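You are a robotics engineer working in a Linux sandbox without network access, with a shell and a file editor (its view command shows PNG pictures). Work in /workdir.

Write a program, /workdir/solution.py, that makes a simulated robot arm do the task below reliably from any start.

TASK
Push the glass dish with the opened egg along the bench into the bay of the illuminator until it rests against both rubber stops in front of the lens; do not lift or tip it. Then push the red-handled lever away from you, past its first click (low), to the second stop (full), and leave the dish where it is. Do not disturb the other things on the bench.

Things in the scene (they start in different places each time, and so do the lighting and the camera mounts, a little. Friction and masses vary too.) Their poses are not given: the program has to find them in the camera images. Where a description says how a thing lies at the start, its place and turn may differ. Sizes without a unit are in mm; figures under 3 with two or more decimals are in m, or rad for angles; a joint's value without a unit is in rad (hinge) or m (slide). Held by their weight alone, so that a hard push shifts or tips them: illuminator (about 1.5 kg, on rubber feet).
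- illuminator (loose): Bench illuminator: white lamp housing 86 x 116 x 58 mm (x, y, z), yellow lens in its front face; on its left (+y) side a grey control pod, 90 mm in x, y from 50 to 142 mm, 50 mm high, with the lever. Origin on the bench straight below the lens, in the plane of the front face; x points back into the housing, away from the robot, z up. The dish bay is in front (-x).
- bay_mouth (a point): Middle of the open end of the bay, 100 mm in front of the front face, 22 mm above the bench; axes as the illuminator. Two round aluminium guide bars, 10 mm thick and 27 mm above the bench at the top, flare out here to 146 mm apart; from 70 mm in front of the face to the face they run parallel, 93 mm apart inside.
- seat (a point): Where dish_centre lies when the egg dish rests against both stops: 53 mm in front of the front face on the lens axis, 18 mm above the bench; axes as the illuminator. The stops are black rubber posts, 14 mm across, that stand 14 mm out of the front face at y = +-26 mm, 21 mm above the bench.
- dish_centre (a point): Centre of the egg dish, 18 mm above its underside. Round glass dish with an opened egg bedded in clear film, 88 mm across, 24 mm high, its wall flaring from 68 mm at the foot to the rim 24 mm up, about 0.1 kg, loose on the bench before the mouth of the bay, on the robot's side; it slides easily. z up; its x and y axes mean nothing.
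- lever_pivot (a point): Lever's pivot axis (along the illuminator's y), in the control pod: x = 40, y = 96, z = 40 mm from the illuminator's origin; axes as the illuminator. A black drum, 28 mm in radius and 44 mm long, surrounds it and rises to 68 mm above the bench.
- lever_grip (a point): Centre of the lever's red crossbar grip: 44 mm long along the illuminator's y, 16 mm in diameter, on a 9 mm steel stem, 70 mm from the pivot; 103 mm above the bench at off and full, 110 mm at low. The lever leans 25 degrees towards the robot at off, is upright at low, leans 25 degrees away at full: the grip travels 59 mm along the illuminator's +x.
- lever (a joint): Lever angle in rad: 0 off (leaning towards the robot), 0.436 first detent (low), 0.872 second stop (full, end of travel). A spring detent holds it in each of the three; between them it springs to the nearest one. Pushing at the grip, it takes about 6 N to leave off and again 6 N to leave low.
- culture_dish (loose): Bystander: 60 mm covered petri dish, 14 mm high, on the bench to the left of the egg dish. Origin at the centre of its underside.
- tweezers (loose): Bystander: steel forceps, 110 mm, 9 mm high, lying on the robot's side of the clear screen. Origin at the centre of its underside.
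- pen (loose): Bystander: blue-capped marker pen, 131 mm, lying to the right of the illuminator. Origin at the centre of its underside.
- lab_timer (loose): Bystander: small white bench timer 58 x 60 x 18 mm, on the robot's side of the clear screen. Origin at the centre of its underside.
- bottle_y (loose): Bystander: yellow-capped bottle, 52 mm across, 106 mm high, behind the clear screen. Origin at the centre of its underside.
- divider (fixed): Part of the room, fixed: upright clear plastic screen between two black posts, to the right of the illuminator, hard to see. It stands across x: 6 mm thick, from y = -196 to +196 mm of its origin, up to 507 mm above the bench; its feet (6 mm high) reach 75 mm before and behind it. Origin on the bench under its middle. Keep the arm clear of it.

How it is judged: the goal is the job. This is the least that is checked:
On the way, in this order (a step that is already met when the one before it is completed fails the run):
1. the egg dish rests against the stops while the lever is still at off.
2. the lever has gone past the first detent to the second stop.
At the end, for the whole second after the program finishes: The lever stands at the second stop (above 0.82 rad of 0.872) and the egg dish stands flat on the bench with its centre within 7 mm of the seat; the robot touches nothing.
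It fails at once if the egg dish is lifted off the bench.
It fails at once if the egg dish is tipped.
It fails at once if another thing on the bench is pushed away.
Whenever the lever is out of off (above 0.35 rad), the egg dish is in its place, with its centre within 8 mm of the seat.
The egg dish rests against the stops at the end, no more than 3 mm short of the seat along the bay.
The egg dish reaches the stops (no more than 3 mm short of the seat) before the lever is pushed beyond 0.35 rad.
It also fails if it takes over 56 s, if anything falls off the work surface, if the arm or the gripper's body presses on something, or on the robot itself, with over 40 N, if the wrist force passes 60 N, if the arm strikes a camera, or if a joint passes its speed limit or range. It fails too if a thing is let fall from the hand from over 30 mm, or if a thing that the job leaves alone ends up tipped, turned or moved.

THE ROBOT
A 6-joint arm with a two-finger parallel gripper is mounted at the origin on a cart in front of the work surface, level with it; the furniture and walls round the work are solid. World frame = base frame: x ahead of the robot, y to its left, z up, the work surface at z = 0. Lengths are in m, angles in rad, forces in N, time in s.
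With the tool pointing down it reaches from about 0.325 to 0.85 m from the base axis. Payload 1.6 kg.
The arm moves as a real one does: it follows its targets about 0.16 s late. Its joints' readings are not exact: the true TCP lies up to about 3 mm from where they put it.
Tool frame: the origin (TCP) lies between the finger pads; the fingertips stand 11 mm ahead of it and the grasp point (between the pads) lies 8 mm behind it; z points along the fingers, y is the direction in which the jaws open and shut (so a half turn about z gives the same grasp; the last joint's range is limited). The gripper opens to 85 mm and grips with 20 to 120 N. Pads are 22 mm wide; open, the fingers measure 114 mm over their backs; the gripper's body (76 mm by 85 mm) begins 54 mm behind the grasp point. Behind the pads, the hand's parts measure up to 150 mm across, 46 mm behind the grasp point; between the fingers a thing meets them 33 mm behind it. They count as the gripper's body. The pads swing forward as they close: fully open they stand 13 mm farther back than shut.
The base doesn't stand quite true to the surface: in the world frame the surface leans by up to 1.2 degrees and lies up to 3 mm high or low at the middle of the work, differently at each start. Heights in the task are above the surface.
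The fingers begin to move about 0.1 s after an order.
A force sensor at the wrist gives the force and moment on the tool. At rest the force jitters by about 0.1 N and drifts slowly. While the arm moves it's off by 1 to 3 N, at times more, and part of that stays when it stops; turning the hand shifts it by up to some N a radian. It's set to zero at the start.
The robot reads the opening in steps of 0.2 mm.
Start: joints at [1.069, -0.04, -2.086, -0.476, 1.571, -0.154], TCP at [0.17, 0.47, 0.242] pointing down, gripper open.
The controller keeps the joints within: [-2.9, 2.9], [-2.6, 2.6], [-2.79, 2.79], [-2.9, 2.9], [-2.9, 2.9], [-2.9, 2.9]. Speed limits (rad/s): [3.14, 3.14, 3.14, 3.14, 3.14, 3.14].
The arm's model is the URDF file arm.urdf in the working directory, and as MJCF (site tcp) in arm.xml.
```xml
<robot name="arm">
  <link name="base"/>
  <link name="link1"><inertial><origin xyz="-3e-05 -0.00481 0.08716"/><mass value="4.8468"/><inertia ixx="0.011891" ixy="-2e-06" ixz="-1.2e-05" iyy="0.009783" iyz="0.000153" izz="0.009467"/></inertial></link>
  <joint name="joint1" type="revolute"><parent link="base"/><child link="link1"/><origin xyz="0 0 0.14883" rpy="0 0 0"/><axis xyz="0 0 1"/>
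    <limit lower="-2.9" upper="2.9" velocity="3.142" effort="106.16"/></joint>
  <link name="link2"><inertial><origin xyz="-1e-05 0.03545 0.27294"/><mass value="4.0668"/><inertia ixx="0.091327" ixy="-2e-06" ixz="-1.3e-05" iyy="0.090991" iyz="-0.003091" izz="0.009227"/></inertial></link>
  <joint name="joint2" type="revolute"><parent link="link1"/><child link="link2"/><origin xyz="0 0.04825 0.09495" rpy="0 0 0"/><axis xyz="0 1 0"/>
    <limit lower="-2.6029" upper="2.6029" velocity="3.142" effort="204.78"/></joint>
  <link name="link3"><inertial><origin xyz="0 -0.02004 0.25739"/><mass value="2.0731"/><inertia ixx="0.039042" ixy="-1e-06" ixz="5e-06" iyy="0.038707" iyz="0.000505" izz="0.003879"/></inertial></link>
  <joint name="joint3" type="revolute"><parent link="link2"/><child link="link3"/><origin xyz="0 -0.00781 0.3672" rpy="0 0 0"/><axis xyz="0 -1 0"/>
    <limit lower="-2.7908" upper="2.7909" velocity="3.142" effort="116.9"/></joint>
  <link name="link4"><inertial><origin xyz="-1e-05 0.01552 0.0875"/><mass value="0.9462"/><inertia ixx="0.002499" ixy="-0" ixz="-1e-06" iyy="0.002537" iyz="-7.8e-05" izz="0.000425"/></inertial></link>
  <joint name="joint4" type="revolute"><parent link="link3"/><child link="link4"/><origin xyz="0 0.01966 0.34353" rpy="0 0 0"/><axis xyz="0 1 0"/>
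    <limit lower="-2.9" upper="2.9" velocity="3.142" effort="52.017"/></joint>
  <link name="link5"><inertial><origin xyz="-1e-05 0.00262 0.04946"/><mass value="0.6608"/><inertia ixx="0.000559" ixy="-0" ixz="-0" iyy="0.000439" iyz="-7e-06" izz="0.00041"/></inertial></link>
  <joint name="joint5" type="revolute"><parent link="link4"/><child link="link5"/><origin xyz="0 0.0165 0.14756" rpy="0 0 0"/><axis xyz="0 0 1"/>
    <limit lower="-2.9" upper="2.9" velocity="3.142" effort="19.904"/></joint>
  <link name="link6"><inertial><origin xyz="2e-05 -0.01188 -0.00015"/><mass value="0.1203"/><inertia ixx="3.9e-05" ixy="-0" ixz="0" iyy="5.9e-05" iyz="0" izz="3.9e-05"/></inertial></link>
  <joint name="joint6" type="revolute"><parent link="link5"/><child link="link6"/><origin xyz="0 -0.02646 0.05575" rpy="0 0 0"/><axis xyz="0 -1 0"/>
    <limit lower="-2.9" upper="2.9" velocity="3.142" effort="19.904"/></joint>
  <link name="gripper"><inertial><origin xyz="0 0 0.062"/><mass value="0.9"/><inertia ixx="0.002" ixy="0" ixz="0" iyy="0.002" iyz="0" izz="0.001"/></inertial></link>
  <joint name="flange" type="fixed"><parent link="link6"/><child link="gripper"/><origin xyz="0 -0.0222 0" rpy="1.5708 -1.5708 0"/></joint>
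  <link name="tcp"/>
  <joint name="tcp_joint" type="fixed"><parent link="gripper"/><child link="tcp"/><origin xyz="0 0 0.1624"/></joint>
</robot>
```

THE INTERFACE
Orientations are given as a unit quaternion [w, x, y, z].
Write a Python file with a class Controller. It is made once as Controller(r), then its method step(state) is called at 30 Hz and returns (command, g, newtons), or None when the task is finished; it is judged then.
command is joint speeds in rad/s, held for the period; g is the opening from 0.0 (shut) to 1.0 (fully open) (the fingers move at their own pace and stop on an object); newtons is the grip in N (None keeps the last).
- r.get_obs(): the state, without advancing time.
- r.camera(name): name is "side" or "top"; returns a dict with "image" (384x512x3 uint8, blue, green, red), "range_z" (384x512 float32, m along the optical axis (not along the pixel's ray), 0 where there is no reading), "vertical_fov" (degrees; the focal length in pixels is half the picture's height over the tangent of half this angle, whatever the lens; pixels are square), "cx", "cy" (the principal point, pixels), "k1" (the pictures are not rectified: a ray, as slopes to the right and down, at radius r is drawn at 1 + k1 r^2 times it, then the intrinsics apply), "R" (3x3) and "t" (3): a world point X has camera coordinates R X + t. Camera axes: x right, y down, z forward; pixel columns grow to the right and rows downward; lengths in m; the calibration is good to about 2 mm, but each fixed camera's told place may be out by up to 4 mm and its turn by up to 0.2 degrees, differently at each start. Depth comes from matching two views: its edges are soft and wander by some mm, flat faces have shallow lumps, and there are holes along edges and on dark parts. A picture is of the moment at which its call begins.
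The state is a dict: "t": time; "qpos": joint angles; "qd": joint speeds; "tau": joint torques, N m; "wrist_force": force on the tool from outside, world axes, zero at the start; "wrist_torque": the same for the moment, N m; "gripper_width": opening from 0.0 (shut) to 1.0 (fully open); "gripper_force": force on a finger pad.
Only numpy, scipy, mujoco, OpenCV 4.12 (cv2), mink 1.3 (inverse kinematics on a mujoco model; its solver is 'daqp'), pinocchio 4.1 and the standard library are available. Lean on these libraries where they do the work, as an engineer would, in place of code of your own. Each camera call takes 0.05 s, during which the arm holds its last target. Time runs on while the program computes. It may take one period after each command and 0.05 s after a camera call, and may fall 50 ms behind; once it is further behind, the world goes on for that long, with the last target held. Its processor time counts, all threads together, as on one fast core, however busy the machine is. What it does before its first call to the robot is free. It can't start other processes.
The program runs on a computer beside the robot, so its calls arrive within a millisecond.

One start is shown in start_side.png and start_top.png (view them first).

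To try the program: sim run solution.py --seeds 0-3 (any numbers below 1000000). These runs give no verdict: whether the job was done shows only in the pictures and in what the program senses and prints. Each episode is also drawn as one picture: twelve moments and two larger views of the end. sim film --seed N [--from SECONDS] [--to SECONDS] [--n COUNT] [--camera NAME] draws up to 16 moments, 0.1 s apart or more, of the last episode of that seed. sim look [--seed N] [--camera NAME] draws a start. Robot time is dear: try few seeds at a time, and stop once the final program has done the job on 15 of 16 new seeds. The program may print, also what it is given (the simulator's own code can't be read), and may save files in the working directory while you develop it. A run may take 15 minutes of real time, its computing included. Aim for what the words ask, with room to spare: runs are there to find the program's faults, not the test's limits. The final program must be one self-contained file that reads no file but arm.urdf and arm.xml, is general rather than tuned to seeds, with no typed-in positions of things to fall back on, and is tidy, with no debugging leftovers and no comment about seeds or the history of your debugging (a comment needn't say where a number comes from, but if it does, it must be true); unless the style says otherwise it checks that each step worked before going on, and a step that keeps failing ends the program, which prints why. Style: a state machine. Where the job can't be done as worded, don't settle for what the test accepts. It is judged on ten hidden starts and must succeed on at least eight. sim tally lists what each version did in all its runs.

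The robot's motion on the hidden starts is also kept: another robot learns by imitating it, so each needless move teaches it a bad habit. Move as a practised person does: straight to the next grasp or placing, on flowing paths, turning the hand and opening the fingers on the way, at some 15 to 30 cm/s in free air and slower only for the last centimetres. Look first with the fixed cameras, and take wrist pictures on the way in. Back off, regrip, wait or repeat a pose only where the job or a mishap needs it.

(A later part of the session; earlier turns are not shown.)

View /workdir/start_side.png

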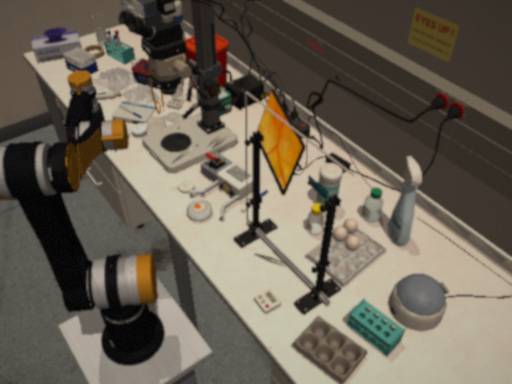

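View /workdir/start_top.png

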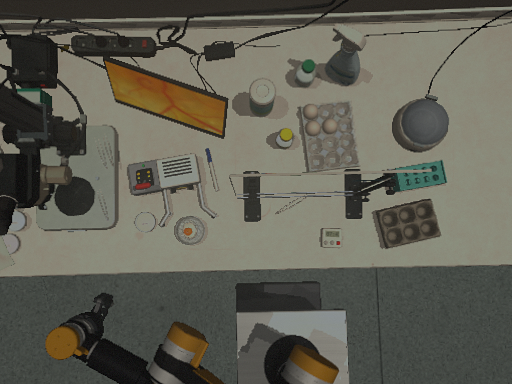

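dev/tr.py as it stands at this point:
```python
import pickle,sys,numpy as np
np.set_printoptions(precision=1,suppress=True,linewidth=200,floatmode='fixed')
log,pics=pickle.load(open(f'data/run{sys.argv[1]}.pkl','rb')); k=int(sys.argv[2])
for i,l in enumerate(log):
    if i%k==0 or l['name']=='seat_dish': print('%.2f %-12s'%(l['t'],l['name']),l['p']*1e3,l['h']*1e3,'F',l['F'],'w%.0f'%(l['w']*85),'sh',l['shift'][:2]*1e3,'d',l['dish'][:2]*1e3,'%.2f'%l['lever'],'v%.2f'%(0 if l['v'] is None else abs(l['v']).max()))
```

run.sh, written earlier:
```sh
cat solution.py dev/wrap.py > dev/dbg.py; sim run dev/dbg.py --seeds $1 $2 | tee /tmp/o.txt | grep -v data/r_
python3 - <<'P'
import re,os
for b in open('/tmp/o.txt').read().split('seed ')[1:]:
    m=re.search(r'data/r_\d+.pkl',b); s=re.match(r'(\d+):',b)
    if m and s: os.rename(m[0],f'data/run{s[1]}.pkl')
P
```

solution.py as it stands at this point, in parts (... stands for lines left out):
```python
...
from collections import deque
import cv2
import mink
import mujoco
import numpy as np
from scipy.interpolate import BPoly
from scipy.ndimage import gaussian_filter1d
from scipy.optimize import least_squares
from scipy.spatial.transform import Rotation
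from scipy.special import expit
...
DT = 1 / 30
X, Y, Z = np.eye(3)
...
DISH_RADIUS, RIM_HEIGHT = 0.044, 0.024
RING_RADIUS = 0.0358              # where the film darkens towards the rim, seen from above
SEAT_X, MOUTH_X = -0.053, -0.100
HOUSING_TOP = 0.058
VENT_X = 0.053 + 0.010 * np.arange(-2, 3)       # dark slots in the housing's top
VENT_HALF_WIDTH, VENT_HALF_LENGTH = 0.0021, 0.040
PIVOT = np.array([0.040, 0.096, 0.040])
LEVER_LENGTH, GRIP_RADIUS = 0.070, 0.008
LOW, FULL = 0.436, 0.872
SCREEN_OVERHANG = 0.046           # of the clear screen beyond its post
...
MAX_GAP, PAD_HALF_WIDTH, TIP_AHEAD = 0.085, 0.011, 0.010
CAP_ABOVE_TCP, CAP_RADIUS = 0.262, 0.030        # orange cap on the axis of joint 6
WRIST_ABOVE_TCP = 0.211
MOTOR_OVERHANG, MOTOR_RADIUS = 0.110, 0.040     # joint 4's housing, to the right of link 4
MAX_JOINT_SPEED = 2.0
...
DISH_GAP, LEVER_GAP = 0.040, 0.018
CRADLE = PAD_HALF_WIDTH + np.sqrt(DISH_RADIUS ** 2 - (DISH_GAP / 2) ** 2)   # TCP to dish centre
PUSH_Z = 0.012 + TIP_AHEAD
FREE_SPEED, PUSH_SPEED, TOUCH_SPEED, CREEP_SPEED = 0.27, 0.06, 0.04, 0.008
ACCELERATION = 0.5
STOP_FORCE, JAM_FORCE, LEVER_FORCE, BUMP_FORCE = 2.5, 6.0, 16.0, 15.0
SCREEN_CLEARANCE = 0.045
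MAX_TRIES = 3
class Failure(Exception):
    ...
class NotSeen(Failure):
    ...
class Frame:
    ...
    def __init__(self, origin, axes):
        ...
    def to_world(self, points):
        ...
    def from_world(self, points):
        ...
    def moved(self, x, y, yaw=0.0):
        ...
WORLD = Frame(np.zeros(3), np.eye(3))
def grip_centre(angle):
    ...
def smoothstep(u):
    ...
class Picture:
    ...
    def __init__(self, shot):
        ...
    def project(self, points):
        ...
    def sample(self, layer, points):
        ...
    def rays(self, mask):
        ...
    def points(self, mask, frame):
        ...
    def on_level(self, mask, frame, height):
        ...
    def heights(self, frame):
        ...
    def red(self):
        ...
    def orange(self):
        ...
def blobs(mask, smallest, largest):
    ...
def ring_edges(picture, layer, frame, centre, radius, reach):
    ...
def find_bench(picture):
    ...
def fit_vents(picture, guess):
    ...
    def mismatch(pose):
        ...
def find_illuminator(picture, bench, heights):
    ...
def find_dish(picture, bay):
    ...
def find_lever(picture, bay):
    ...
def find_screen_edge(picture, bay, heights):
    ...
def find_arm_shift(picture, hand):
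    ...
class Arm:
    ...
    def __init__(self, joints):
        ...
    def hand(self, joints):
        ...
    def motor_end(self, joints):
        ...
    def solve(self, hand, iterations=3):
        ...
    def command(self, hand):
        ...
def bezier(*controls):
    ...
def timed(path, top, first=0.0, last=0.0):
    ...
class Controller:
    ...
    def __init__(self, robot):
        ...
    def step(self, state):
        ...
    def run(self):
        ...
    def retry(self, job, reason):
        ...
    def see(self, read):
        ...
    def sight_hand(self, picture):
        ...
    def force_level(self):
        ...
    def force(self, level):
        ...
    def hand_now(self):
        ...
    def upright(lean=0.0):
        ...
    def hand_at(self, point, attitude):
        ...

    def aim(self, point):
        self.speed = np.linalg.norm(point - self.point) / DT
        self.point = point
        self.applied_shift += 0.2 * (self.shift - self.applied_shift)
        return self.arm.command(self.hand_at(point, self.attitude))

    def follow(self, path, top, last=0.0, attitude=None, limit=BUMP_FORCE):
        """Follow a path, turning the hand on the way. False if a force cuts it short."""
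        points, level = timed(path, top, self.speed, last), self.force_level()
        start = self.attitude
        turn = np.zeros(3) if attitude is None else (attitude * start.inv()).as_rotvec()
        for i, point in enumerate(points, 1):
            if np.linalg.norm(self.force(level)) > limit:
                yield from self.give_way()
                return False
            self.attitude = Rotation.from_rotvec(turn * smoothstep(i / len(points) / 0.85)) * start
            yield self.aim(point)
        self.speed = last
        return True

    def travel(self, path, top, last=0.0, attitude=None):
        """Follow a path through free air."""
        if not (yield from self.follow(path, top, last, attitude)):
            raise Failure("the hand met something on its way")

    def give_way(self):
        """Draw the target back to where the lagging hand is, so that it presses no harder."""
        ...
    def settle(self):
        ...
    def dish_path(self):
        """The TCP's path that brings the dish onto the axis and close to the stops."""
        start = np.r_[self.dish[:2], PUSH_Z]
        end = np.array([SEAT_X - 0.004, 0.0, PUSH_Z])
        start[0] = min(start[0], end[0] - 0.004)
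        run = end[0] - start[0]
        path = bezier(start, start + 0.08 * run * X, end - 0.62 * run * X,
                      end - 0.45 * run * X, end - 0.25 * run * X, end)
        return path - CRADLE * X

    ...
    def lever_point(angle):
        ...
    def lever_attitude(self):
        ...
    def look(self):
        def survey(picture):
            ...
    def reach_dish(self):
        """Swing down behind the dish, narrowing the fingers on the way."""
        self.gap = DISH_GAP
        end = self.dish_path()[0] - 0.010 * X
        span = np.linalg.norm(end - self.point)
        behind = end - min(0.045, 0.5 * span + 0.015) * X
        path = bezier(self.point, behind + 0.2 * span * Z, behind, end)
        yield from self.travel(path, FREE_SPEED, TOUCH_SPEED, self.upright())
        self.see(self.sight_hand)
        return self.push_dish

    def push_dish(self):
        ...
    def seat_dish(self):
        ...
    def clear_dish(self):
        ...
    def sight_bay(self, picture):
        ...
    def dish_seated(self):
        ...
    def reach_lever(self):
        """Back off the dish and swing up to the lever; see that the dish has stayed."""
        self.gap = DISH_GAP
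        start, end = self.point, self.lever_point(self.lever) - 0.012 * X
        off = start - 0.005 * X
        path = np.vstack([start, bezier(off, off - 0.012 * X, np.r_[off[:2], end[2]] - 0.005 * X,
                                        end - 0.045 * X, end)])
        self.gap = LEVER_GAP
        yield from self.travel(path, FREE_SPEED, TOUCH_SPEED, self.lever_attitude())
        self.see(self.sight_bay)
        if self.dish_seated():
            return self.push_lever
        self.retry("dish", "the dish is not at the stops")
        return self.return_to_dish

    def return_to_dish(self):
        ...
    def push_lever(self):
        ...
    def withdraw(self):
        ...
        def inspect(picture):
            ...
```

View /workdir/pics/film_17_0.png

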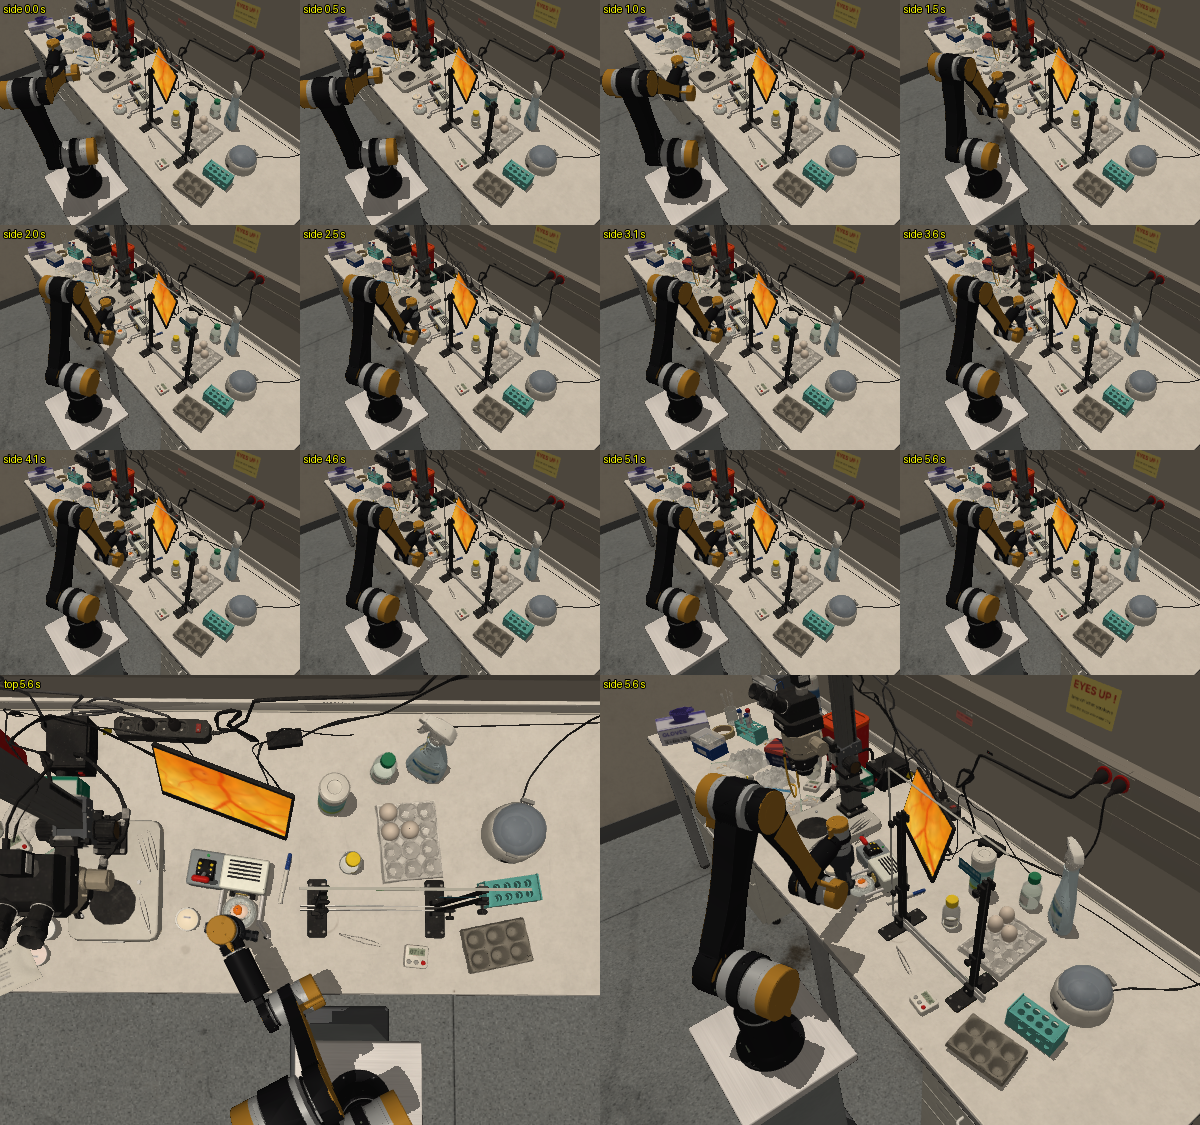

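```bash
cd /workdir; python3 - <<'E'
s=open('solution.py').read()
def rep(a,b):
    global s
    assert s.count(a)==1,a; s=s.replace(a,b)
rep('''    def follow(self, path, top, last=0.0, attitude=None, limit=BUMP_FORCE):
        """Follow a path, turning the hand on the way. False if a force cuts it short."""''',
'''    def follow(self, path, top, last=0.0, attitude=None, gap=None, limit=BUMP_FORCE):
        """Follow a path, turning the hand on the way and setting the fingers at halfway.

        Returns False if a force cuts it short.
        """''')
rep('''            self.attitude = Rotation.from_rotvec(turn * smooth''','''            if gap is not None and i > len(points) / 2:
                self.gap = gap
            self.attitude = Rotation.from_rotvec(turn * smooth''')
rep('last=0.0, attitude=None):\n        """Follow a path through','last=0.0, attitude=None, gap=None):\n        """Follow a path through')
rep('self.follow(path, top, last, attitude))','self.follow(path, top, last, attitude, gap))')
rep('''        run = end[0] - start[0]
        path = bezier(start, start + 0.08 * run * X, end - 0.62 * run * X,
                      end - 0.45 * run * X, end - 0.25 * run * X, end)
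        return path - CRADLE * X''','''        run = (end[0] - start[0]) * X
        return bezier(start, end - 0.52 * run, end - 0.28 * run, end) - CRADLE * X''')
rep('''        self.gap = DISH_GAP
        end = self.dish_path()[0] - 0.010 * X
        span = np.linalg.norm(end - self.point)
        behind = end - min(0.045, 0.5 * span + 0.015) * X
''','''        self.gap = DISH_GAP
        touch, onward = self.dish_path()[:2]
        heading = (onward - touch) / np.linalg.norm(onward - touch)
        end = touch - 0.006 * heading
        span = np.linalg.norm(end - self.point)
        behind = end - min(0.045, 0.5 * span) * heading
''')
rep('''        self.gap = DISH_GAP
        start, end''','''        start, end''')
rep('''        self.gap = LEVER_GAP
''','')
rep('TOUCH_SPEED, self.lever_attitude())','TOUCH_SPEED, self.lever_attitude(), LEVER_GAP)')
open('solution.py','w').write(s)
E
bash dev/run.sh 0 --film; python3 dev/tr.py 0 1 | tail -n +112; ls pics
```

```text
seed 0: ran (11.07 s)
  peaks (forces smoothed over 0.04 s; joint_speed as a share of its limit): {'wrist_N': 16.27, 'joint_speed': 0.34}
  printed:
    Trying again: the lever is not at full.
    Trying again: the lever is not at full.
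    Stopped in withdraw: the lever is not at full, after 3 tries.
seed 0 drawn, picture: /workdir/pics/film_18_0.png
1 run
3.80 seat_dish    [-100.0    0.0   22.0] [-100.8    0.1   22.5] F [ 3.4 -3.6  0.4] w40 sh [-4.4  1.0] d [-116.4   12.3] 0.01 v0.02
3.83 seat_dish    [-99.7   0.0  22.0] [-100.6    0.1   22.5] F [ 3.3 -3.6  0.6] w40 sh [-4.4  1.0] d [-116.4   12.3] 0.01 v0.02
3.87 seat_dish    [-99.5   0.0  22.0] [-100.3    0.1   22.5] F [ 3.0 -3.5  0.5] w40 sh [-4.4  1.0] d [-116.4   12.3] 0.01 v0.02
3.90 seat_dish    [-99.2   0.0  22.0] [-100.1    0.1   22.5] F [ 2.5 -3.8  0.6] w40 sh [-4.4  1.0] d [-116.4   12.3] 0.01 v0.02
3.93 seat_dish    [-98.9   0.0  22.0] [-99.9   0.1  22.4] F [ 1.6 -3.4  0.8] w40 sh [-4.4  1.0] d [-116.4   12.3] 0.01 v0.02
3.97 seat_dish    [-98.7   0.0  22.0] [-99.7   0.1  22.4] F [ 1.0 -3.6  1.4] w40 sh [-4.4  1.0] d [-116.4   12.3] 0.01 v0.02
4.00 reach_lever  [-99.2   0.0  22.0] [-99.5   0.1  22.4] F [-0.0 -3.4  2.0] w40 sh [-4.4  1.0] d [-116.4   12.3] 0.01 v0.03
4.03 reach_lever  [-99.8   0.0  22.0] [-99.3   0.2  22.4] F [-0.7 -3.5  2.8] w40 sh [-4.4  1.0] d [-116.4   12.3] 0.01 v0.03
4.07 reach_lever  [-101.1    0.0   22.0] [-99.2   0.2  22.4] F [-1.1 -3.7  3.4] w40 sh [-4.4  1.0] d [-116.4   12.3] 0.01 v0.07
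4.10 reach_lever  [-103.0    0.0   22.0] [-99.2   0.2  22.3] F [-1.2 -3.8  3.1] w40 sh [-4.4  1.0] d [-116.4   12.3] 0.01 v0.09
4.13 reach_lever  [-104.7    0.0   22.3] [-99.2   0.2  22.3] F [-0.7 -4.1  3.5] w40 sh [-4.4  1.0] d [-116.4   12.3] 0.01 v0.10
4.17 reach_lever  [-106.0    0.1   23.5] [-99.2   0.2  22.3] F [ 0.0 -3.8  3.2] w40 sh [-4.4  1.0] d [-116.4   12.3] 0.01 v0.22
4.20 reach_lever  [-107.0    0.3   25.5] [-99.4   0.1  22.2] F [ 2.2 -3.3  2.2] w40 sh [-4.4  1.0] d [-116.4   12.3] 0.01 v0.34
4.23 reach_lever  [-107.8    0.7   28.2] [-100.0   -0.0   22.2] F [ 4.0 -3.7  0.7] w40 sh [-4.4  1.0] d [-116.4   12.3] 0.01 v0.45
4.27 reach_lever  [-108.2    1.4   31.5] [-101.0   -0.3   22.4] F [ 4.5 -4.0 -0.1] w40 sh [-4.4  1.0] d [-116.4   12.3] 0.01 v0.54
4.30 reach_lever  [-108.2    2.4   35.3] [-102.1   -0.5   23.0] F [ 4.2 -3.8 -0.4] w40 sh [-4.4  1.0] d [-116.4   12.3] 0.01 v0.63
4.33 reach_lever  [-108.0    3.8   39.5] [-103.1   -0.7   24.2] F [ 3.3 -3.8 -0.8] w40 sh [-4.4  1.0] d [-116.4   12.3] 0.01 v0.71
4.37 reach_lever  [-107.4    5.6   44.2] [-104.1   -0.7   25.9] F [ 3.4 -3.3 -0.8] w40 sh [-4.4  1.0] d [-116.4   12.3] 0.01 v0.79
4.40 reach_lever  [-106.3    8.0   49.1] [-105.2   -0.8   27.9] F [ 2.7 -3.7 -0.8] w40 sh [-4.4  1.0] d [-116.4   12.3] 0.01 v0.85
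4.43 reach_lever  [-104.9   11.0   54.2] [-105.9   -0.4   30.5] F [ 3.0 -4.0 -0.9] w40 sh [-4.4  1.0] d [-116.4   12.3] 0.01 v0.91
4.47 reach_lever  [-102.9   14.5   59.5] [-106.2    0.7   33.8] F [ 3.5 -2.9 -1.7] w40 sh [-4.4  1.0] d [-116.4   12.3] 0.01 v0.95
4.50 reach_lever  [-100.5   18.8   64.8] [-106.0    2.2   37.6] F [ 3.8 -3.9 -1.2] w40 sh [-4.4  1.0] d [-116.4   12.3] 0.01 v0.98
4.53 reach_lever  [-97.6  23.7  70.0] [-105.5    4.2   41.8] F [ 4.1 -2.7 -1.2] w40 sh [-4.4  1.0] d [-116.4   12.3] 0.01 v1.00
4.57 reach_lever  [-94.1  29.3  75.0] [-104.5    6.7   46.3] F [ 4.4 -3.5 -1.3] w40 sh [-4.4  1.0] d [-116.4   12.3] 0.01 v1.01
4.60 reach_lever  [-90.0  35.5  79.8] [-103.3    9.8   51.0] F [ 4.3 -3.4 -0.4] w40 sh [-4.4  1.0] d [-116.4   12.3] 0.01 v1.00
4.63 reach_lever  [-85.5  42.0  84.0] [-101.6   13.5   55.9] F [ 4.6 -3.7 -0.7] w40 sh [-4.4  1.0] d [-116.4   12.3] 0.01 v0.96
4.67 reach_lever  [-80.8  48.6  87.6] [-99.5  17.9  60.8] F [ 3.3 -5.1 -1.0] w40 sh [-4.4  1.0] d [-116.4   12.3] 0.01 v0.99
4.70 reach_lever  [-75.7  55.3  90.7] [-96.5  22.5  65.7] F [ 3.3 -5.9  0.4] w40 sh [-4.4  1.0] d [-116.4   12.3] 0.01 v1.01
4.73 reach_lever  [-70.5  61.8  93.2] [-93.1  27.8  70.5] F [ 4.6 -4.7  1.3] w36 sh [-4.4  1.0] d [-116.4   12.3] 0.01 v1.00
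4.77 reach_lever  [-65.3  67.8  95.2] [-89.4  33.4  75.3] F [ 2.0 -6.7 -0.3] w32 sh [-4.4  1.0] d [-116.4   12.3] 0.01 v0.95
4.80 reach_lever  [-60.2  73.2  96.6] [-85.0  39.6  80.2] F [ 3.1 -4.7 -0.6] w27 sh [-4.4  1.0] d [-116.4   12.3] 0.01 v0.89
4.83 reach_lever  [-55.2  78.1  97.8] [-80.3  46.0  84.5] F [ 4.1 -3.7 -0.4] w22 sh [-4.4  1.0] d [-116.4   12.3] 0.01 v0.83
4.87 reach_lever  [-50.3  82.3  98.6] [-75.5  52.2  88.1] F [ 4.8 -4.1  0.8] w18 sh [-4.4  1.0] d [-116.4   12.3] 0.01 v0.76
4.90 reach_lever  [-45.6  86.0  99.1] [-70.7  58.2  91.1] F [ 4.9 -4.3  1.1] w18 sh [-4.4  1.0] d [-116.4   12.3] 0.01 v0.68
4.93 reach_lever  [-41.1  89.0  99.5] [-65.9  63.9  93.5] F [ 4.9 -1.6  0.9] w18 sh [-4.4  1.0] d [-116.4   12.3] 0.01 v0.61
4.97 reach_lever  [-36.9  91.4  99.7] [-61.0  69.2  95.5] F [ 4.6 -3.2  1.0] w18 sh [-4.4  1.0] d [-116.4   12.3] 0.01 v0.52
5.00 reach_lever  [-33.0  93.2  99.9] [-56.3  74.0  97.0] F [ 5.4 -3.9  0.3] w18 sh [-4.4  1.0] d [-116.4   12.3] 0.01 v0.44
5.03 reach_lever  [-29.4  94.5 100.0] [-51.6  78.3  98.2] F [ 4.7 -3.5 -0.6] w18 sh [-4.4  1.0] d [-116.4   12.3] 0.01 v0.36
5.07 reach_lever  [-26.3  95.3 100.0] [-47.1  82.1  99.1] F [ 4.7 -4.0 -1.7] w18 sh [-4.4  1.0] d [-116.4   12.3] 0.01 v0.30
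5.10 reach_lever  [-23.6  95.7 100.0] [-42.8  85.4  99.7] F [ 2.9 -3.3 -1.4] w18 sh [-4.4  1.0] d [-116.4   12.3] 0.01 v0.23
5.13 reach_lever  [-21.5  95.9 100.0] [-39.0  88.3 100.2] F [ 2.4 -3.7 -1.8] w18 sh [-4.4  1.0] d [-116.4   12.3] 0.01 v0.17
5.17 reach_lever  [-19.9  96.0 100.0] [-35.4  90.6 100.5] F [ 3.5 -5.1 -1.4] w18 sh [-4.4  1.0] d [-116.4   12.3] 0.01 v0.12
5.20 push_lever   [-18.3  96.0 100.0] [-32.0  92.3 100.7] F [ 4.5 -4.5 -0.9] w18 sh [-4.4  1.0] d [-52.1   2.1] 0.01 v0.12
5.28 push_lever   [-16.3  96.0 100.0] [-25.2  94.7 100.9] F [ 5.0 -3.7 -0.4] w18 sh [-4.4  1.0] d [-52.1   2.1] 0.01 v0.15
5.32 push_lever   [-14.2  96.0 100.0] [-23.3  95.0 100.8] F [ 4.6 -3.5 -1.1] w18 sh [-4.4  1.0] d [-52.1   2.1] 0.01 v0.15
5.35 push_lever   [-12.2  96.0 100.0] [-21.6  95.3 100.8] F [ 4.1 -3.3  0.4] w18 sh [-4.4  1.0] d [-52.1   2.1] 0.01 v0.15
5.38 push_lever   [-10.2  96.0 100.0] [-20.1  95.6 100.7] F [ 3.7 -3.2 -0.1] w18 sh [-4.4  1.0] d [-52.1   2.1] 0.01 v0.15
5.42 push_lever   [ -8.2  96.0 100.0] [-18.5  95.9 100.7] F [ 3.3 -3.0 -1.0] w18 sh [-4.4  1.0] d [-52.1   2.1] 0.01 v0.15
5.45 push_lever   [ -6.2  96.0 100.0] [-16.6  96.0 100.6] F [ 3.5 -3.8  0.2] w18 sh [-4.4  1.0] d [-52.1   2.1] 0.01 v0.15
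5.48 push_lever   [ -4.2  96.0 100.0] [-14.7  96.1 100.6] F [ 3.6 -4.2  0.0] w18 sh [-4.4  1.0] d [-52.1   2.1] 0.01 v0.15
5.52 push_lever   [ -2.1  96.0 100.0] [-12.7  96.1 100.6] F [ 3.3 -4.4  0.8] w18 sh [-4.4  1.0] d [-52.1   2.1] 0.01 v0.16
5.55 push_lever   [ -0.1  96.0 100.0] [-10.7  96.2 100.6] F [ 3.8 -3.2  0.9] w18 sh [-4.4  1.0] d [-52.1   2.1] 0.01 v0.16
5.58 push_lever   [  1.9  96.0 100.0] [ -8.6  96.2 100.6] F [ 3.4 -3.6  0.4] w18 sh [-4.4  1.0] d [-52.1   2.1] 0.01 v0.16
5.62 push_lever   [  3.9  96.0 100.0] [ -6.8  96.4 100.7] F [-3.0 -4.1  6.1] w18 sh [-4.4  1.0] d [-52.1   2.1] 0.01 v0.16
5.65 push_lever   [  5.9  96.0 100.0] [ -4.9  96.8 101.1] F [-6.3 -6.2  9.9] w18 sh [-4.4  1.0] d [-52.1   2.1] 0.01 v0.16
5.68 push_lever   [  1.4  96.6 100.7] [ -3.1  97.1 101.4] F [-7.1 -5.9 11.5] w18 sh [-4.4  1.0] d [-52.1   2.1] 0.01 v0.29
5.72 push_lever   [ -3.1  97.1 101.4] [ -1.3  97.5 101.7] F [-8.1 -7.5 13.2] w18 sh [-4.4  1.0] d [-52.1   2.1] 0.01 v0.29
5.75 withdraw     [ -3.4  97.1 101.4] [  0.4  97.7 101.9] F [-5.2 -5.4 10.0] w18 sh [-4.4  1.0] d [-52.1   2.1] 0.01 v0.02
5.78 withdraw     [ -4.2  97.1 101.4] [  1.0  97.7 102.1] F [-3.7 -5.4  8.8] w18 sh [-4.4  1.0] d [-52.1   2.1] 0.01 v0.06
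5.82 withdraw     [ -5.5  97.1 101.4] [  0.8  97.8 102.0] F [-5.1 -5.6  9.4] w18 sh [-4.4  1.0] d [-52.1   2.1] 0.01 v0.10
5.85 withdraw     [ -7.4  97.1 101.5] [  0.5  97.8 102.0] F [-3.3 -6.0  7.0] w18 sh [-4.4  1.0] d [-52.1   2.1] 0.01 v0.14
5.88 withdraw     [ -9.8  97.1 101.7] [ -0.2  97.7 101.8] F [-2.7 -5.3  5.8] w18 sh [-4.4  1.0] d [-52.1   2.1] 0.01 v0.18
5.92 withdraw     [-12.7  97.1 102.0] [ -1.4  97.6 101.4] F [-1.5 -3.5  3.3] w18 sh [-4.4  1.0] d [-52.1   2.1] 0.01 v0.22
5.95 withdraw     [-16.1  97.1 102.5] [ -2.9  97.4 100.9] F [ 0.4 -1.6  1.1] w18 sh [-4.4  1.0] d [-52.1   2.1] 0.01 v0.25
5.98 withdraw     [-20.0  97.0 103.4] [ -4.7  97.1 100.4] F [ 2.1 -0.5 -1.4] w18 sh [-4.4  1.0] d [-52.1   2.1] 0.01 v0.28
6.02 withdraw     [-24.3  96.9 104.8] [ -6.6  96.7 100.1] F [ 3.0 -2.8 -1.4] w18 sh [-4.4  1.0] d [-52.1   2.1] 0.01 v0.29
6.05 withdraw     [-28.4  96.8 106.8] [ -8.7  96.5 100.4] F [ 4.3 -3.4 -0.5] w18 sh [-4.4  1.0] d [-52.1   2.1] 0.01 v0.29
6.08 withdraw     [-31.6  96.7 109.2] [-10.9  96.2 101.2] F [ 4.3 -2.5 -0.7] w18 sh [-4.4  1.0] d [-52.1   2.1] 0.01 v0.27
6.12 withdraw     [-34.1  96.5 111.6] [-13.5  95.6 102.2] F [ 3.9 -3.1 -0.3] w18 sh [-4.4  1.0] d [-52.1   2.1] 0.01 v0.24
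6.15 withdraw     [-35.8  96.4 114.0] [-16.5  95.1 103.5] F [ 4.5 -4.1  0.2] w18 sh [-4.4  1.0] d [-52.1   2.1] 0.01 v0.21
6.18 withdraw     [-37.0  96.2 116.0] [-20.1  95.2 105.0] F [ 4.2 -4.6  0.7] w18 sh [-4.4  1.0] d [-52.1   2.1] 0.01 v0.17
6.22 withdraw     [-37.8  96.1 117.7] [-23.6  95.6 107.1] F [ 4.0 -5.9  0.2] w18 sh [-4.4  1.0] d [-52.1   2.1] 0.01 v0.13
6.25 withdraw     [-38.2  96.1 119.0] [-26.9  96.3 109.4] F [ 3.1 -4.5  0.2] w18 sh [-4.4  1.0] d [-52.1   2.1] 0.01 v0.09
6.28 withdraw     [-38.5  96.0 119.7] [-30.2  97.1 111.7] F [ 1.0 -2.7  0.2] w18 sh [-4.4  1.0] d [-52.1   2.1] 0.01 v0.05
6.32 withdraw     [-38.6  96.0 120.0] [-32.3  97.1 113.8] F [ 2.8 -4.4  0.8] w18 sh [-4.4  1.0] d [-52.1   2.1] 0.01 v0.02
6.35 withdraw     [-38.6  96.0 120.0] [-33.9  97.1 115.7] F [ 3.3 -3.7  0.8] w18 sh [-4.4  1.0] d [-52.1   2.1] 0.01 v0.00
6.38 withdraw     [-38.6  96.0 120.0] [-35.1  97.0 117.3] F [ 3.8 -3.8  0.2] w18 sh [-4.4  1.0] d [-52.1   2.1] 0.01 v0.00
6.42 withdraw     [-38.5  96.0 119.8] [-35.9  96.9 118.5] F [ 3.0 -3.5 -0.3] w18 sh [-4.4  1.0] d [-52.2   2.0] 0.02 v0.02
6.50 withdraw     [-38.2  96.0 119.0] [-37.1  96.6 120.0] F [ 3.5 -3.6 -0.1] w18 sh [-4.4  1.0] d [-52.2   2.0] 0.02 v0.05
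6.53 withdraw     [-37.7  96.0 117.8] [-37.4  96.5 120.2] F [ 3.6 -3.9  0.1] w18 sh [-4.4  1.0] d [-52.2   2.0] 0.02 v0.08
6.57 withdraw     [-37.0  96.0 116.1] [-37.5  96.4 120.2] F [ 3.7 -3.9 -0.1] w18 sh [-4.4  1.0] d [-52.2   2.0] 0.02 v0.12
6.60 withdraw     [-36.1  96.0 114.0] [-37.6  96.3 120.1] F [ 3.9 -3.7 -0.2] w18 sh [-4.4  1.0] d [-52.2   2.0] 0.02 v0.15
6.63 withdraw     [-34.7  96.0 111.4] [-37.6  96.3 120.0] F [ 3.8 -3.5 -0.1] w18 sh [-4.4  1.0] d [-52.2   2.0] 0.02 v0.19
6.67 withdraw     [-33.0  96.0 108.6] [-37.5  96.4 119.9] F [ 4.4 -3.6  0.5] w18 sh [-4.4  1.0] d [-52.2   2.0] 0.02 v0.23
6.70 withdraw     [-30.6  96.0 105.5] [-37.2  96.6 119.0] F [ 4.7 -3.2  1.1] w18 sh [-4.4  1.0] d [-52.2   2.0] 0.02 v0.27
6.73 withdraw     [-27.9  96.0 103.0] [-36.7  96.7 117.4] F [ 3.6 -3.7  0.9] w18 sh [-4.4  1.0] d [-52.2   2.0] 0.02 v0.25
6.77 withdraw     [-25.3  96.0 101.4] [-36.1  96.5 115.0] F [ 3.5 -3.9  0.1] w18 sh [-4.4  1.0] d [-52.2   2.0] 0.02 v0.20
6.80 withdraw     [-22.9  96.0 100.5] [-35.1  96.3 112.2] F [ 3.0 -4.1 -0.4] w18 sh [-4.4  1.0] d [-52.2   2.0] 0.02 v0.16
6.83 withdraw     [-20.8  96.0 100.1] [-33.5  96.1 109.4] F [ 4.2 -4.0  0.2] w18 sh [-4.4  1.0] d [-52.2   2.0] 0.02 v0.14
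6.87 withdraw     [-19.3  96.0 100.0] [-31.5  96.0 106.9] F [ 3.9 -3.3  0.8] w18 sh [-4.4  1.0] d [-52.2   2.0] 0.02 v0.11
6.90 push_lever   [-17.7  96.0 100.0] [-29.3  96.0 104.9] F [ 3.2 -3.6  1.2] w18 sh [-4.4  1.0] d [-52.2   2.0] 0.02 v0.12
6.93 push_lever   [-15.7  96.0 100.0] [-27.0  96.0 103.3] F [ 3.9 -3.3  0.4] w18 sh [-4.4  1.0] d [-52.2   2.0] 0.02 v0.15
6.97 push_lever   [-13.7  96.0 100.0] [-24.7  96.0 102.2] F [ 3.9 -3.7 -0.2] w18 sh [-4.4  1.0] d [-52.2   2.0] 0.02 v0.15
7.00 push_lever   [-11.7  96.0 100.0] [-22.6  96.0 101.5] F [ 3.8 -3.4 -0.1] w18 sh [-4.4  1.0] d [-52.2   2.0] 0.02 v0.15
7.03 push_lever   [ -9.7  96.0 100.0] [-20.4  96.1 101.1] F [ 4.6 -4.4 -0.2] w18 sh [-4.4  1.0] d [-52.2   2.0] 0.02 v0.15
7.07 push_lever   [ -7.7  96.0 100.0] [-18.2  96.2 101.0] F [ 3.4 -3.7  0.2] w18 sh [-4.4  1.0] d [-52.2   2.0] 0.02 v0.15
7.10 push_lever   [ -5.7  96.0 100.0] [-15.9  96.4 101.0] F [ 4.1 -3.0  0.7] w18 sh [-4.4  1.0] d [-52.2   2.0] 0.02 v0.15
7.13 push_lever   [ -3.7  96.0 100.0] [-13.8  96.4 101.1] F [ 3.3 -3.1  1.0] w18 sh [-4.4  1.0] d [-52.2   2.0] 0.02 v0.15
7.17 push_lever   [ -1.7  96.0 100.0] [-11.7  96.4 101.0] F [ 3.9 -2.5  1.3] w18 sh [-4.4  1.0] d [-52.2   2.0] 0.02 v0.15
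7.20 push_lever   [  0.3  96.0 100.0] [ -9.7  96.4 100.9] F [ 3.6 -3.4  0.0] w18 sh [-4.4  1.0] d [-52.2   2.0] 0.02 v0.16
7.23 push_lever   [  2.3  96.0 100.0] [ -7.9  96.4 100.8] F [-1.5 -3.1  4.1] w18 sh [-4.4  1.0] d [-52.2   2.0] 0.02 v0.16
7.27 push_lever   [  4.3  96.0 100.0] [ -6.1  96.8 101.1] F [-4.2 -4.9  7.5] w18 sh [-4.4  1.0] d [-52.2   2.0] 0.02 v0.16
7.30 push_lever   [  6.3  96.0 100.0] [ -4.3  97.1 101.4] F [-6.8 -6.6 10.1] w18 sh [-4.4  1.0] d [-52.2   2.0] 0.02 v0.16
7.33 push_lever   [  1.9  96.7 100.9] [ -2.5  97.5 101.7] F [-7.8 -6.9 11.4] w18 sh [-4.4  1.0] d [-52.2   2.0] 0.02 v0.27
7.37 push_lever   [ -2.5  97.5 101.7] [ -0.7  97.8 102.0] F [-8.0 -5.6 11.3] w18 sh [-4.4  1.0] d [-52.2   2.0] 0.02 v0.26
7.40 withdraw     [ -2.8  97.5 101.7] [  1.0  98.0 102.2] F [-5.4 -4.4 10.9] w18 sh [-4.4  1.0] d [-52.2   2.0] 0.02 v0.02
7.43 withdraw     [ -3.6  97.5 101.7] [  1.7  98.1 102.4] F [-2.7 -4.1  7.2] w18 sh [-4.4  1.0] d [-52.2   2.0] 0.02 v0.06
7.47 withdraw     [ -4.9  97.5 101.8] [  1.4  98.1 102.3] F [-3.9 -4.4  7.7] w18 sh [-4.4  1.0] d [-52.2   2.0] 0.02 v0.10
7.50 withdraw     [ -6.8  97.5 101.8] [  1.1  98.2 102.2] F [-2.7 -5.4  6.2] w18 sh [-4.4  1.0] d [-52.2   2.0] 0.02 v0.14
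7.53 withdraw     [ -9.2  97.5 102.0] [  0.5  98.1 102.0] F [-1.9 -4.4  4.0] w18 sh [-4.4  1.0] d [-52.2   2.0] 0.02 v0.18
7.57 withdraw     [-12.1  97.4 102.3] [ -0.6  98.0 101.7] F [-1.3 -3.1  1.7] w18 sh [-4.4  1.0] d [-52.2   2.0] 0.02 v0.22
7.60 withdraw     [-15.6  97.4 102.8] [ -2.1  97.8 101.2] F [-0.5 -1.8 -0.4] w18 sh [-4.4  1.0] d [-52.2   2.0] 0.02 v0.25
7.63 withdraw     [-19.5  97.3 103.7] [ -3.9  97.6 100.7] F [ 1.1 -0.9 -2.7] w18 sh [-4.4  1.0] d [-52.2   2.0] 0.02 v0.28
7.67 withdraw     [-23.8  97.2 105.1] [ -6.0  97.2 100.4] F [ 2.0 -2.8 -3.1] w18 sh [-4.4  1.0] d [-52.2   2.0] 0.02 v0.30
7.70 withdraw     [-27.9  97.1 107.1] [ -8.1  96.9 100.7] F [ 3.8 -2.9 -1.6] w18 sh [-4.4  1.0] d [-52.2   2.0] 0.02 v0.29
7.73 withdraw     [-31.2  96.9 109.3] [-10.4  96.7 101.6] F [ 3.9 -2.4 -0.2] w18 sh [-4.4  1.0] d [-52.2   2.0] 0.02 v0.27
7.77 withdraw     [-33.8  96.7 111.7] [-13.0  96.3 102.7] F [ 3.8 -2.9 -0.1] w18 sh [-4.4  1.0] d [-52.2   2.0] 0.02 v0.24
7.80 withdraw     [-35.6  96.5 114.0] [-16.0  95.7 103.9] F [ 4.5 -2.7 -0.2] w18 sh [-4.4  1.0] d [-52.2   2.0] 0.02 v0.21
7.83 withdraw     [-36.9  96.3 116.1] [-19.5  95.5 105.5] F [ 3.6 -2.4 -0.5] w18 sh [-4.4  1.0] d [-52.2   2.0] 0.02 v0.17
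7.87 withdraw     [-37.7  96.2 117.8] [-22.9  95.8 107.5] F [ 4.3 -3.6  0.3] w18 sh [-4.4  1.0] d [-52.2   2.0] 0.02 v0.13
7.90 withdraw     [-38.2  96.1 119.0] [-26.3  96.4 109.8] F [ 3.9 -2.5  0.8] w18 sh [-4.4  1.0] d [-52.2   2.0] 0.02 v0.09
7.93 withdraw     [-38.5  96.0 119.7] [-29.7  97.2 112.0] F [ 1.7 -0.3  0.8] w18 sh [-4.4  1.0] d [-52.2   2.0] 0.02 v0.05
7.97 withdraw     [-38.6  96.0 120.0] [-31.9  97.3 114.0] F [ 3.4 -3.5  0.3] w18 sh [-4.4  1.0] d [-52.2   2.0] 0.02 v0.02
8.00 withdraw     [-38.6  96.0 120.0] [-33.6  97.2 115.9] F [ 3.1 -4.0  0.2] w18 sh [-4.4  1.0] d [-52.2   2.0] 0.02 v0.00
8.03 withdraw     [-38.6  96.0 120.0] [-34.9  97.1 117.4] F [ 3.7 -3.9 -0.2] w18 sh [-4.4  1.0] d [-52.2   2.0] 0.02 v0.00
8.07 withdraw     [-38.4  96.0 119.8] [-35.8  97.0 118.6] F [ 3.4 -2.8  0.2] w18 sh [-4.4  1.0] d [-52.3   2.1] 0.03 v0.02
8.15 withdraw     [-38.2  96.0 119.0] [-37.0  96.7 120.0] F [ 3.6 -3.6  0.0] w18 sh [-4.4  1.0] d [-52.3   2.1] 0.03 v0.05
8.18 withdraw     [-37.7  96.0 117.8] [-37.3  96.5 120.2] F [ 3.9 -3.3 -0.0] w18 sh [-4.4  1.0] d [-52.3   2.1] 0.03 v0.08
8.22 withdraw     [-36.9  96.0 116.1] [-37.4  96.5 120.3] F [ 3.8 -3.5  0.2] w18 sh [-4.4  1.0] d [-52.3   2.1] 0.03 v0.12
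8.25 withdraw     [-35.9  96.0 114.0] [-37.5  96.4 120.2] F [ 4.2 -3.8 -0.1] w18 sh [-4.4  1.0] d [-52.3   2.1] 0.03 v0.16
8.28 withdraw     [-34.6  96.0 111.4] [-37.6  96.4 120.1] F [ 4.0 -3.6 -0.2] w18 sh [-4.4  1.0] d [-52.3   2.1] 0.03 v0.19
8.32 withdraw     [-32.8  96.0 108.6] [-37.4  96.5 119.9] F [ 3.8 -3.7  0.8] w18 sh [-4.4  1.0] d [-52.3   2.1] 0.03 v0.23
8.35 withdraw     [-30.3  96.0 105.5] [-37.1  96.7 119.0] F [ 3.3 -4.3  1.3] w18 sh [-4.4  1.0] d [-52.3   2.1] 0.03 v0.27
8.38 withdraw     [-27.6  96.0 103.0] [-36.7  96.7 117.4] F [ 3.3 -3.8  1.3] w18 sh [-4.4  1.0] d [-52.3   2.1] 0.03 v0.25
8.42 withdraw     [-25.0  96.0 101.4] [-36.0  96.5 115.0] F [ 3.1 -3.8  1.0] w18 sh [-4.4  1.0] d [-52.3   2.1] 0.03 v0.20
8.45 withdraw     [-22.5  96.0 100.5] [-34.9  96.3 112.2] F [ 2.3 -4.0  0.4] w18 sh [-4.4  1.0] d [-52.3   2.1] 0.03 v0.16
8.48 withdraw     [-20.5  96.0 100.1] [-33.3  96.1 109.4] F [ 3.3 -4.0  0.5] w18 sh [-4.4  1.0] d [-52.3   2.1] 0.03 v0.14
8.52 withdraw     [-18.9  96.0 100.0] [-31.3  96.0 107.0] F [ 2.9 -2.7 -0.4] w18 sh [-4.4  1.0] d [-52.3   2.1] 0.03 v0.11
8.55 push_lever   [-17.3  96.0 100.0] [-29.0  96.0 104.9] F [ 4.2 -3.9 -0.8] w18 sh [-4.4  1.0] d [-52.3   2.1] 0.03 v0.12
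8.58 push_lever   [-15.4  96.0 100.0] [-26.7  96.0 103.3] F [ 4.0 -3.4 -1.3] w18 sh [-4.4  1.0] d [-52.3   2.1] 0.03 v0.15
8.62 push_lever   [-13.4  96.0 100.0] [-24.4  96.0 102.2] F [ 4.4 -4.8 -1.1] w18 sh [-4.4  1.0] d [-52.3   2.1] 0.03 v0.15
8.65 push_lever   [-11.4  96.0 100.0] [-22.3  96.0 101.5] F [ 4.0 -5.2 -1.2] w18 sh [-4.4  1.0] d [-52.3   2.1] 0.03 v0.15
8.68 push_lever   [ -9.4  96.0 100.0] [-20.1  96.1 101.1] F [ 4.0 -4.2 -1.0] w18 sh [-4.4  1.0] d [-52.3   2.1] 0.03 v0.15
8.72 push_lever   [ -7.4  96.0 100.0] [-17.9  96.2 101.0] F [ 4.1 -3.8  0.8] w18 sh [-4.4  1.0] d [-52.3   2.1] 0.03 v0.15
8.75 push_lever   [ -5.4  96.0 100.0] [-15.6  96.4 101.0] F [ 4.9 -3.0  0.2] w18 sh [-4.4  1.0] d [-52.3   2.1] 0.03 v0.15
8.78 push_lever   [ -3.4  96.0 100.0] [-13.5  96.4 101.1] F [ 5.3 -3.1 -0.1] w18 sh [-4.4  1.0] d [-52.3   2.1] 0.03 v0.15
8.82 push_lever   [ -1.4  96.0 100.0] [-11.4  96.4 101.0] F [ 3.8 -3.2 -1.0] w18 sh [-4.4  1.0] d [-52.3   2.1] 0.03 v0.15
8.85 push_lever   [  0.6  96.0 100.0] [ -9.4  96.4 100.9] F [ 3.1 -3.2 -0.9] w18 sh [-4.4  1.0] d [-52.3   2.1] 0.03 v0.15
8.88 push_lever   [  2.6  96.0 100.0] [ -7.6  96.4 100.8] F [-2.6 -4.2  5.4] w18 sh [-4.4  1.0] d [-52.3   2.1] 0.03 v0.16
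8.92 push_lever   [  4.5  96.0 100.0] [ -5.8  96.8 101.2] F [-4.1 -5.1  7.6] w18 sh [-4.4  1.0] d [-52.3   2.1] 0.03 v0.16
8.95 push_lever   [  6.5  96.0 100.0] [ -4.0  97.2 101.5] F [-8.0 -7.1  9.3] w18 sh [-4.4  1.0] d [-52.3   2.1] 0.03 v0.16
8.98 push_lever   [  2.1  96.8 100.9] [ -2.3  97.5 101.8] F [-8.4 -6.8 11.7] w18 sh [-4.4  1.0] d [-52.3   2.1] 0.03 v0.26
9.02 push_lever   [ -2.3  97.5 101.8] [ -0.4  97.8 102.0] F [-8.5 -6.2 12.3] w18 sh [-4.4  1.0] d [-52.3   2.1] 0.03 v0.26
9.05 withdraw     [ -2.5  97.5 101.8] [  1.2  98.1 102.2] F [-5.6 -5.3  9.6] w18 sh [-4.4  1.0] d [-52.3   2.1] 0.03 v0.02
9.08 withdraw     [ -3.3  97.5 101.8] [  1.9  98.1 102.4] F [-3.4 -5.0  7.9] w18 sh [-4.4  1.0] d [-52.3   2.1] 0.03 v0.06
9.12 withdraw     [ -4.7  97.5 101.8] [  1.7  98.1 102.3] F [-3.3 -4.5  6.8] w18 sh [-4.4  1.0] d [-52.3   2.1] 0.03 v0.10
9.15 withdraw     [ -6.6  97.5 101.9] [  1.3  98.2 102.2] F [-2.3 -4.9  5.6] w18 sh [-4.4  1.0] d [-52.3   2.1] 0.03 v0.14
9.18 withdraw     [ -9.0  97.5 102.0] [  0.7  98.1 102.0] F [-1.8 -4.8  3.7] w18 sh [-4.4  1.0] d [-52.3   2.1] 0.03 v0.18
9.22 withdraw     [-11.9  97.5 102.3] [ -0.4  98.0 101.6] F [-1.6 -4.1  1.3] w18 sh [-4.4  1.0] d [-52.3   2.1] 0.03 v0.22
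9.25 withdraw     [-15.4  97.4 102.8] [ -1.9  97.9 101.2] F [-0.4 -2.0 -0.0] w18 sh [-4.4  1.0] d [-52.3   2.1] 0.03 v0.25
9.28 withdraw     [-19.3  97.4 103.7] [ -3.7  97.6 100.7] F [ 1.8 -1.2 -2.4] w18 sh [-4.4  1.0] d [-52.3   2.1] 0.03 v0.28
9.32 withdraw     [-23.7  97.3 105.1] [ -5.8  97.2 100.4] F [ 2.7 -3.0 -2.8] w18 sh [-4.4  1.0] d [-52.3   2.1] 0.03 v0.30
9.35 withdraw     [-27.8  97.1 107.1] [ -8.0  97.0 100.7] F [ 4.5 -3.4 -1.3] w18 sh [-4.4  1.0] d [-52.3   2.1] 0.03 v0.29
9.38 withdraw     [-31.1  96.9 109.4] [-10.2  96.8 101.6] F [ 4.4 -3.6  0.2] w18 sh [-4.4  1.0] d [-52.3   2.1] 0.03 v0.27
9.42 withdraw     [-33.7  96.7 111.7] [-12.9  96.4 102.7] F [ 4.3 -3.6  0.5] w18 sh [-4.4  1.0] d [-52.3   2.1] 0.03 v0.25
9.45 withdraw     [-35.5  96.5 114.0] [-15.9  95.8 104.0] F [ 4.3 -3.4  0.5] w18 sh [-4.4  1.0] d [-52.3   2.1] 0.03 v0.21
9.48 withdraw     [-36.8  96.3 116.1] [-19.3  95.6 105.6] F [ 3.2 -3.4  0.1] w18 sh [-4.4  1.0] d [-52.3   2.1] 0.03 v0.17
9.52 withdraw     [-37.7  96.2 117.8] [-22.8  95.8 107.5] F [ 3.2 -3.7 -1.0] w18 sh [-4.4  1.0] d [-52.3   2.1] 0.03 v0.13
9.55 withdraw     [-38.2  96.1 119.0] [-26.1  96.4 109.8] F [ 4.5 -3.7 -0.7] w18 sh [-4.4  1.0] d [-52.3   2.1] 0.03 v0.09
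9.58 withdraw     [-38.5  96.0 119.7] [-29.5  97.2 112.0] F [ 3.0 -2.2  0.1] w18 sh [-4.4  1.0] d [-52.3   2.1] 0.03 v0.05
9.62 withdraw     [-38.6  96.0 120.0] [-31.9  97.3 114.1] F [ 5.0 -3.4  0.6] w18 sh [-4.4  1.0] d [-52.3   2.1] 0.03 v0.02
9.65 withdraw     [-38.6  96.0 120.0] [-33.5  97.2 115.9] F [ 4.7 -4.4  0.4] w18 sh [-4.4  1.0] d [-52.3   2.1] 0.03 v0.00
9.68 withdraw     [-38.6  96.0 120.0] [-34.8  97.1 117.4] F [ 4.2 -3.9  0.6] w18 sh [-4.4  1.0] d [-52.3   2.1] 0.03 v0.00
9.72 end          [-38.6  96.0 120.0] [-35.8  97.0 118.6] F [ 3.3 -3.9 -0.3] w18 sh [-4.4  1.0] d [-52.2   2.1] 0.03 v0.00
a.png
all_side.png
all_top.png
film_17_0.png
film_18_0.png
h.png
h2.png
map.png
```

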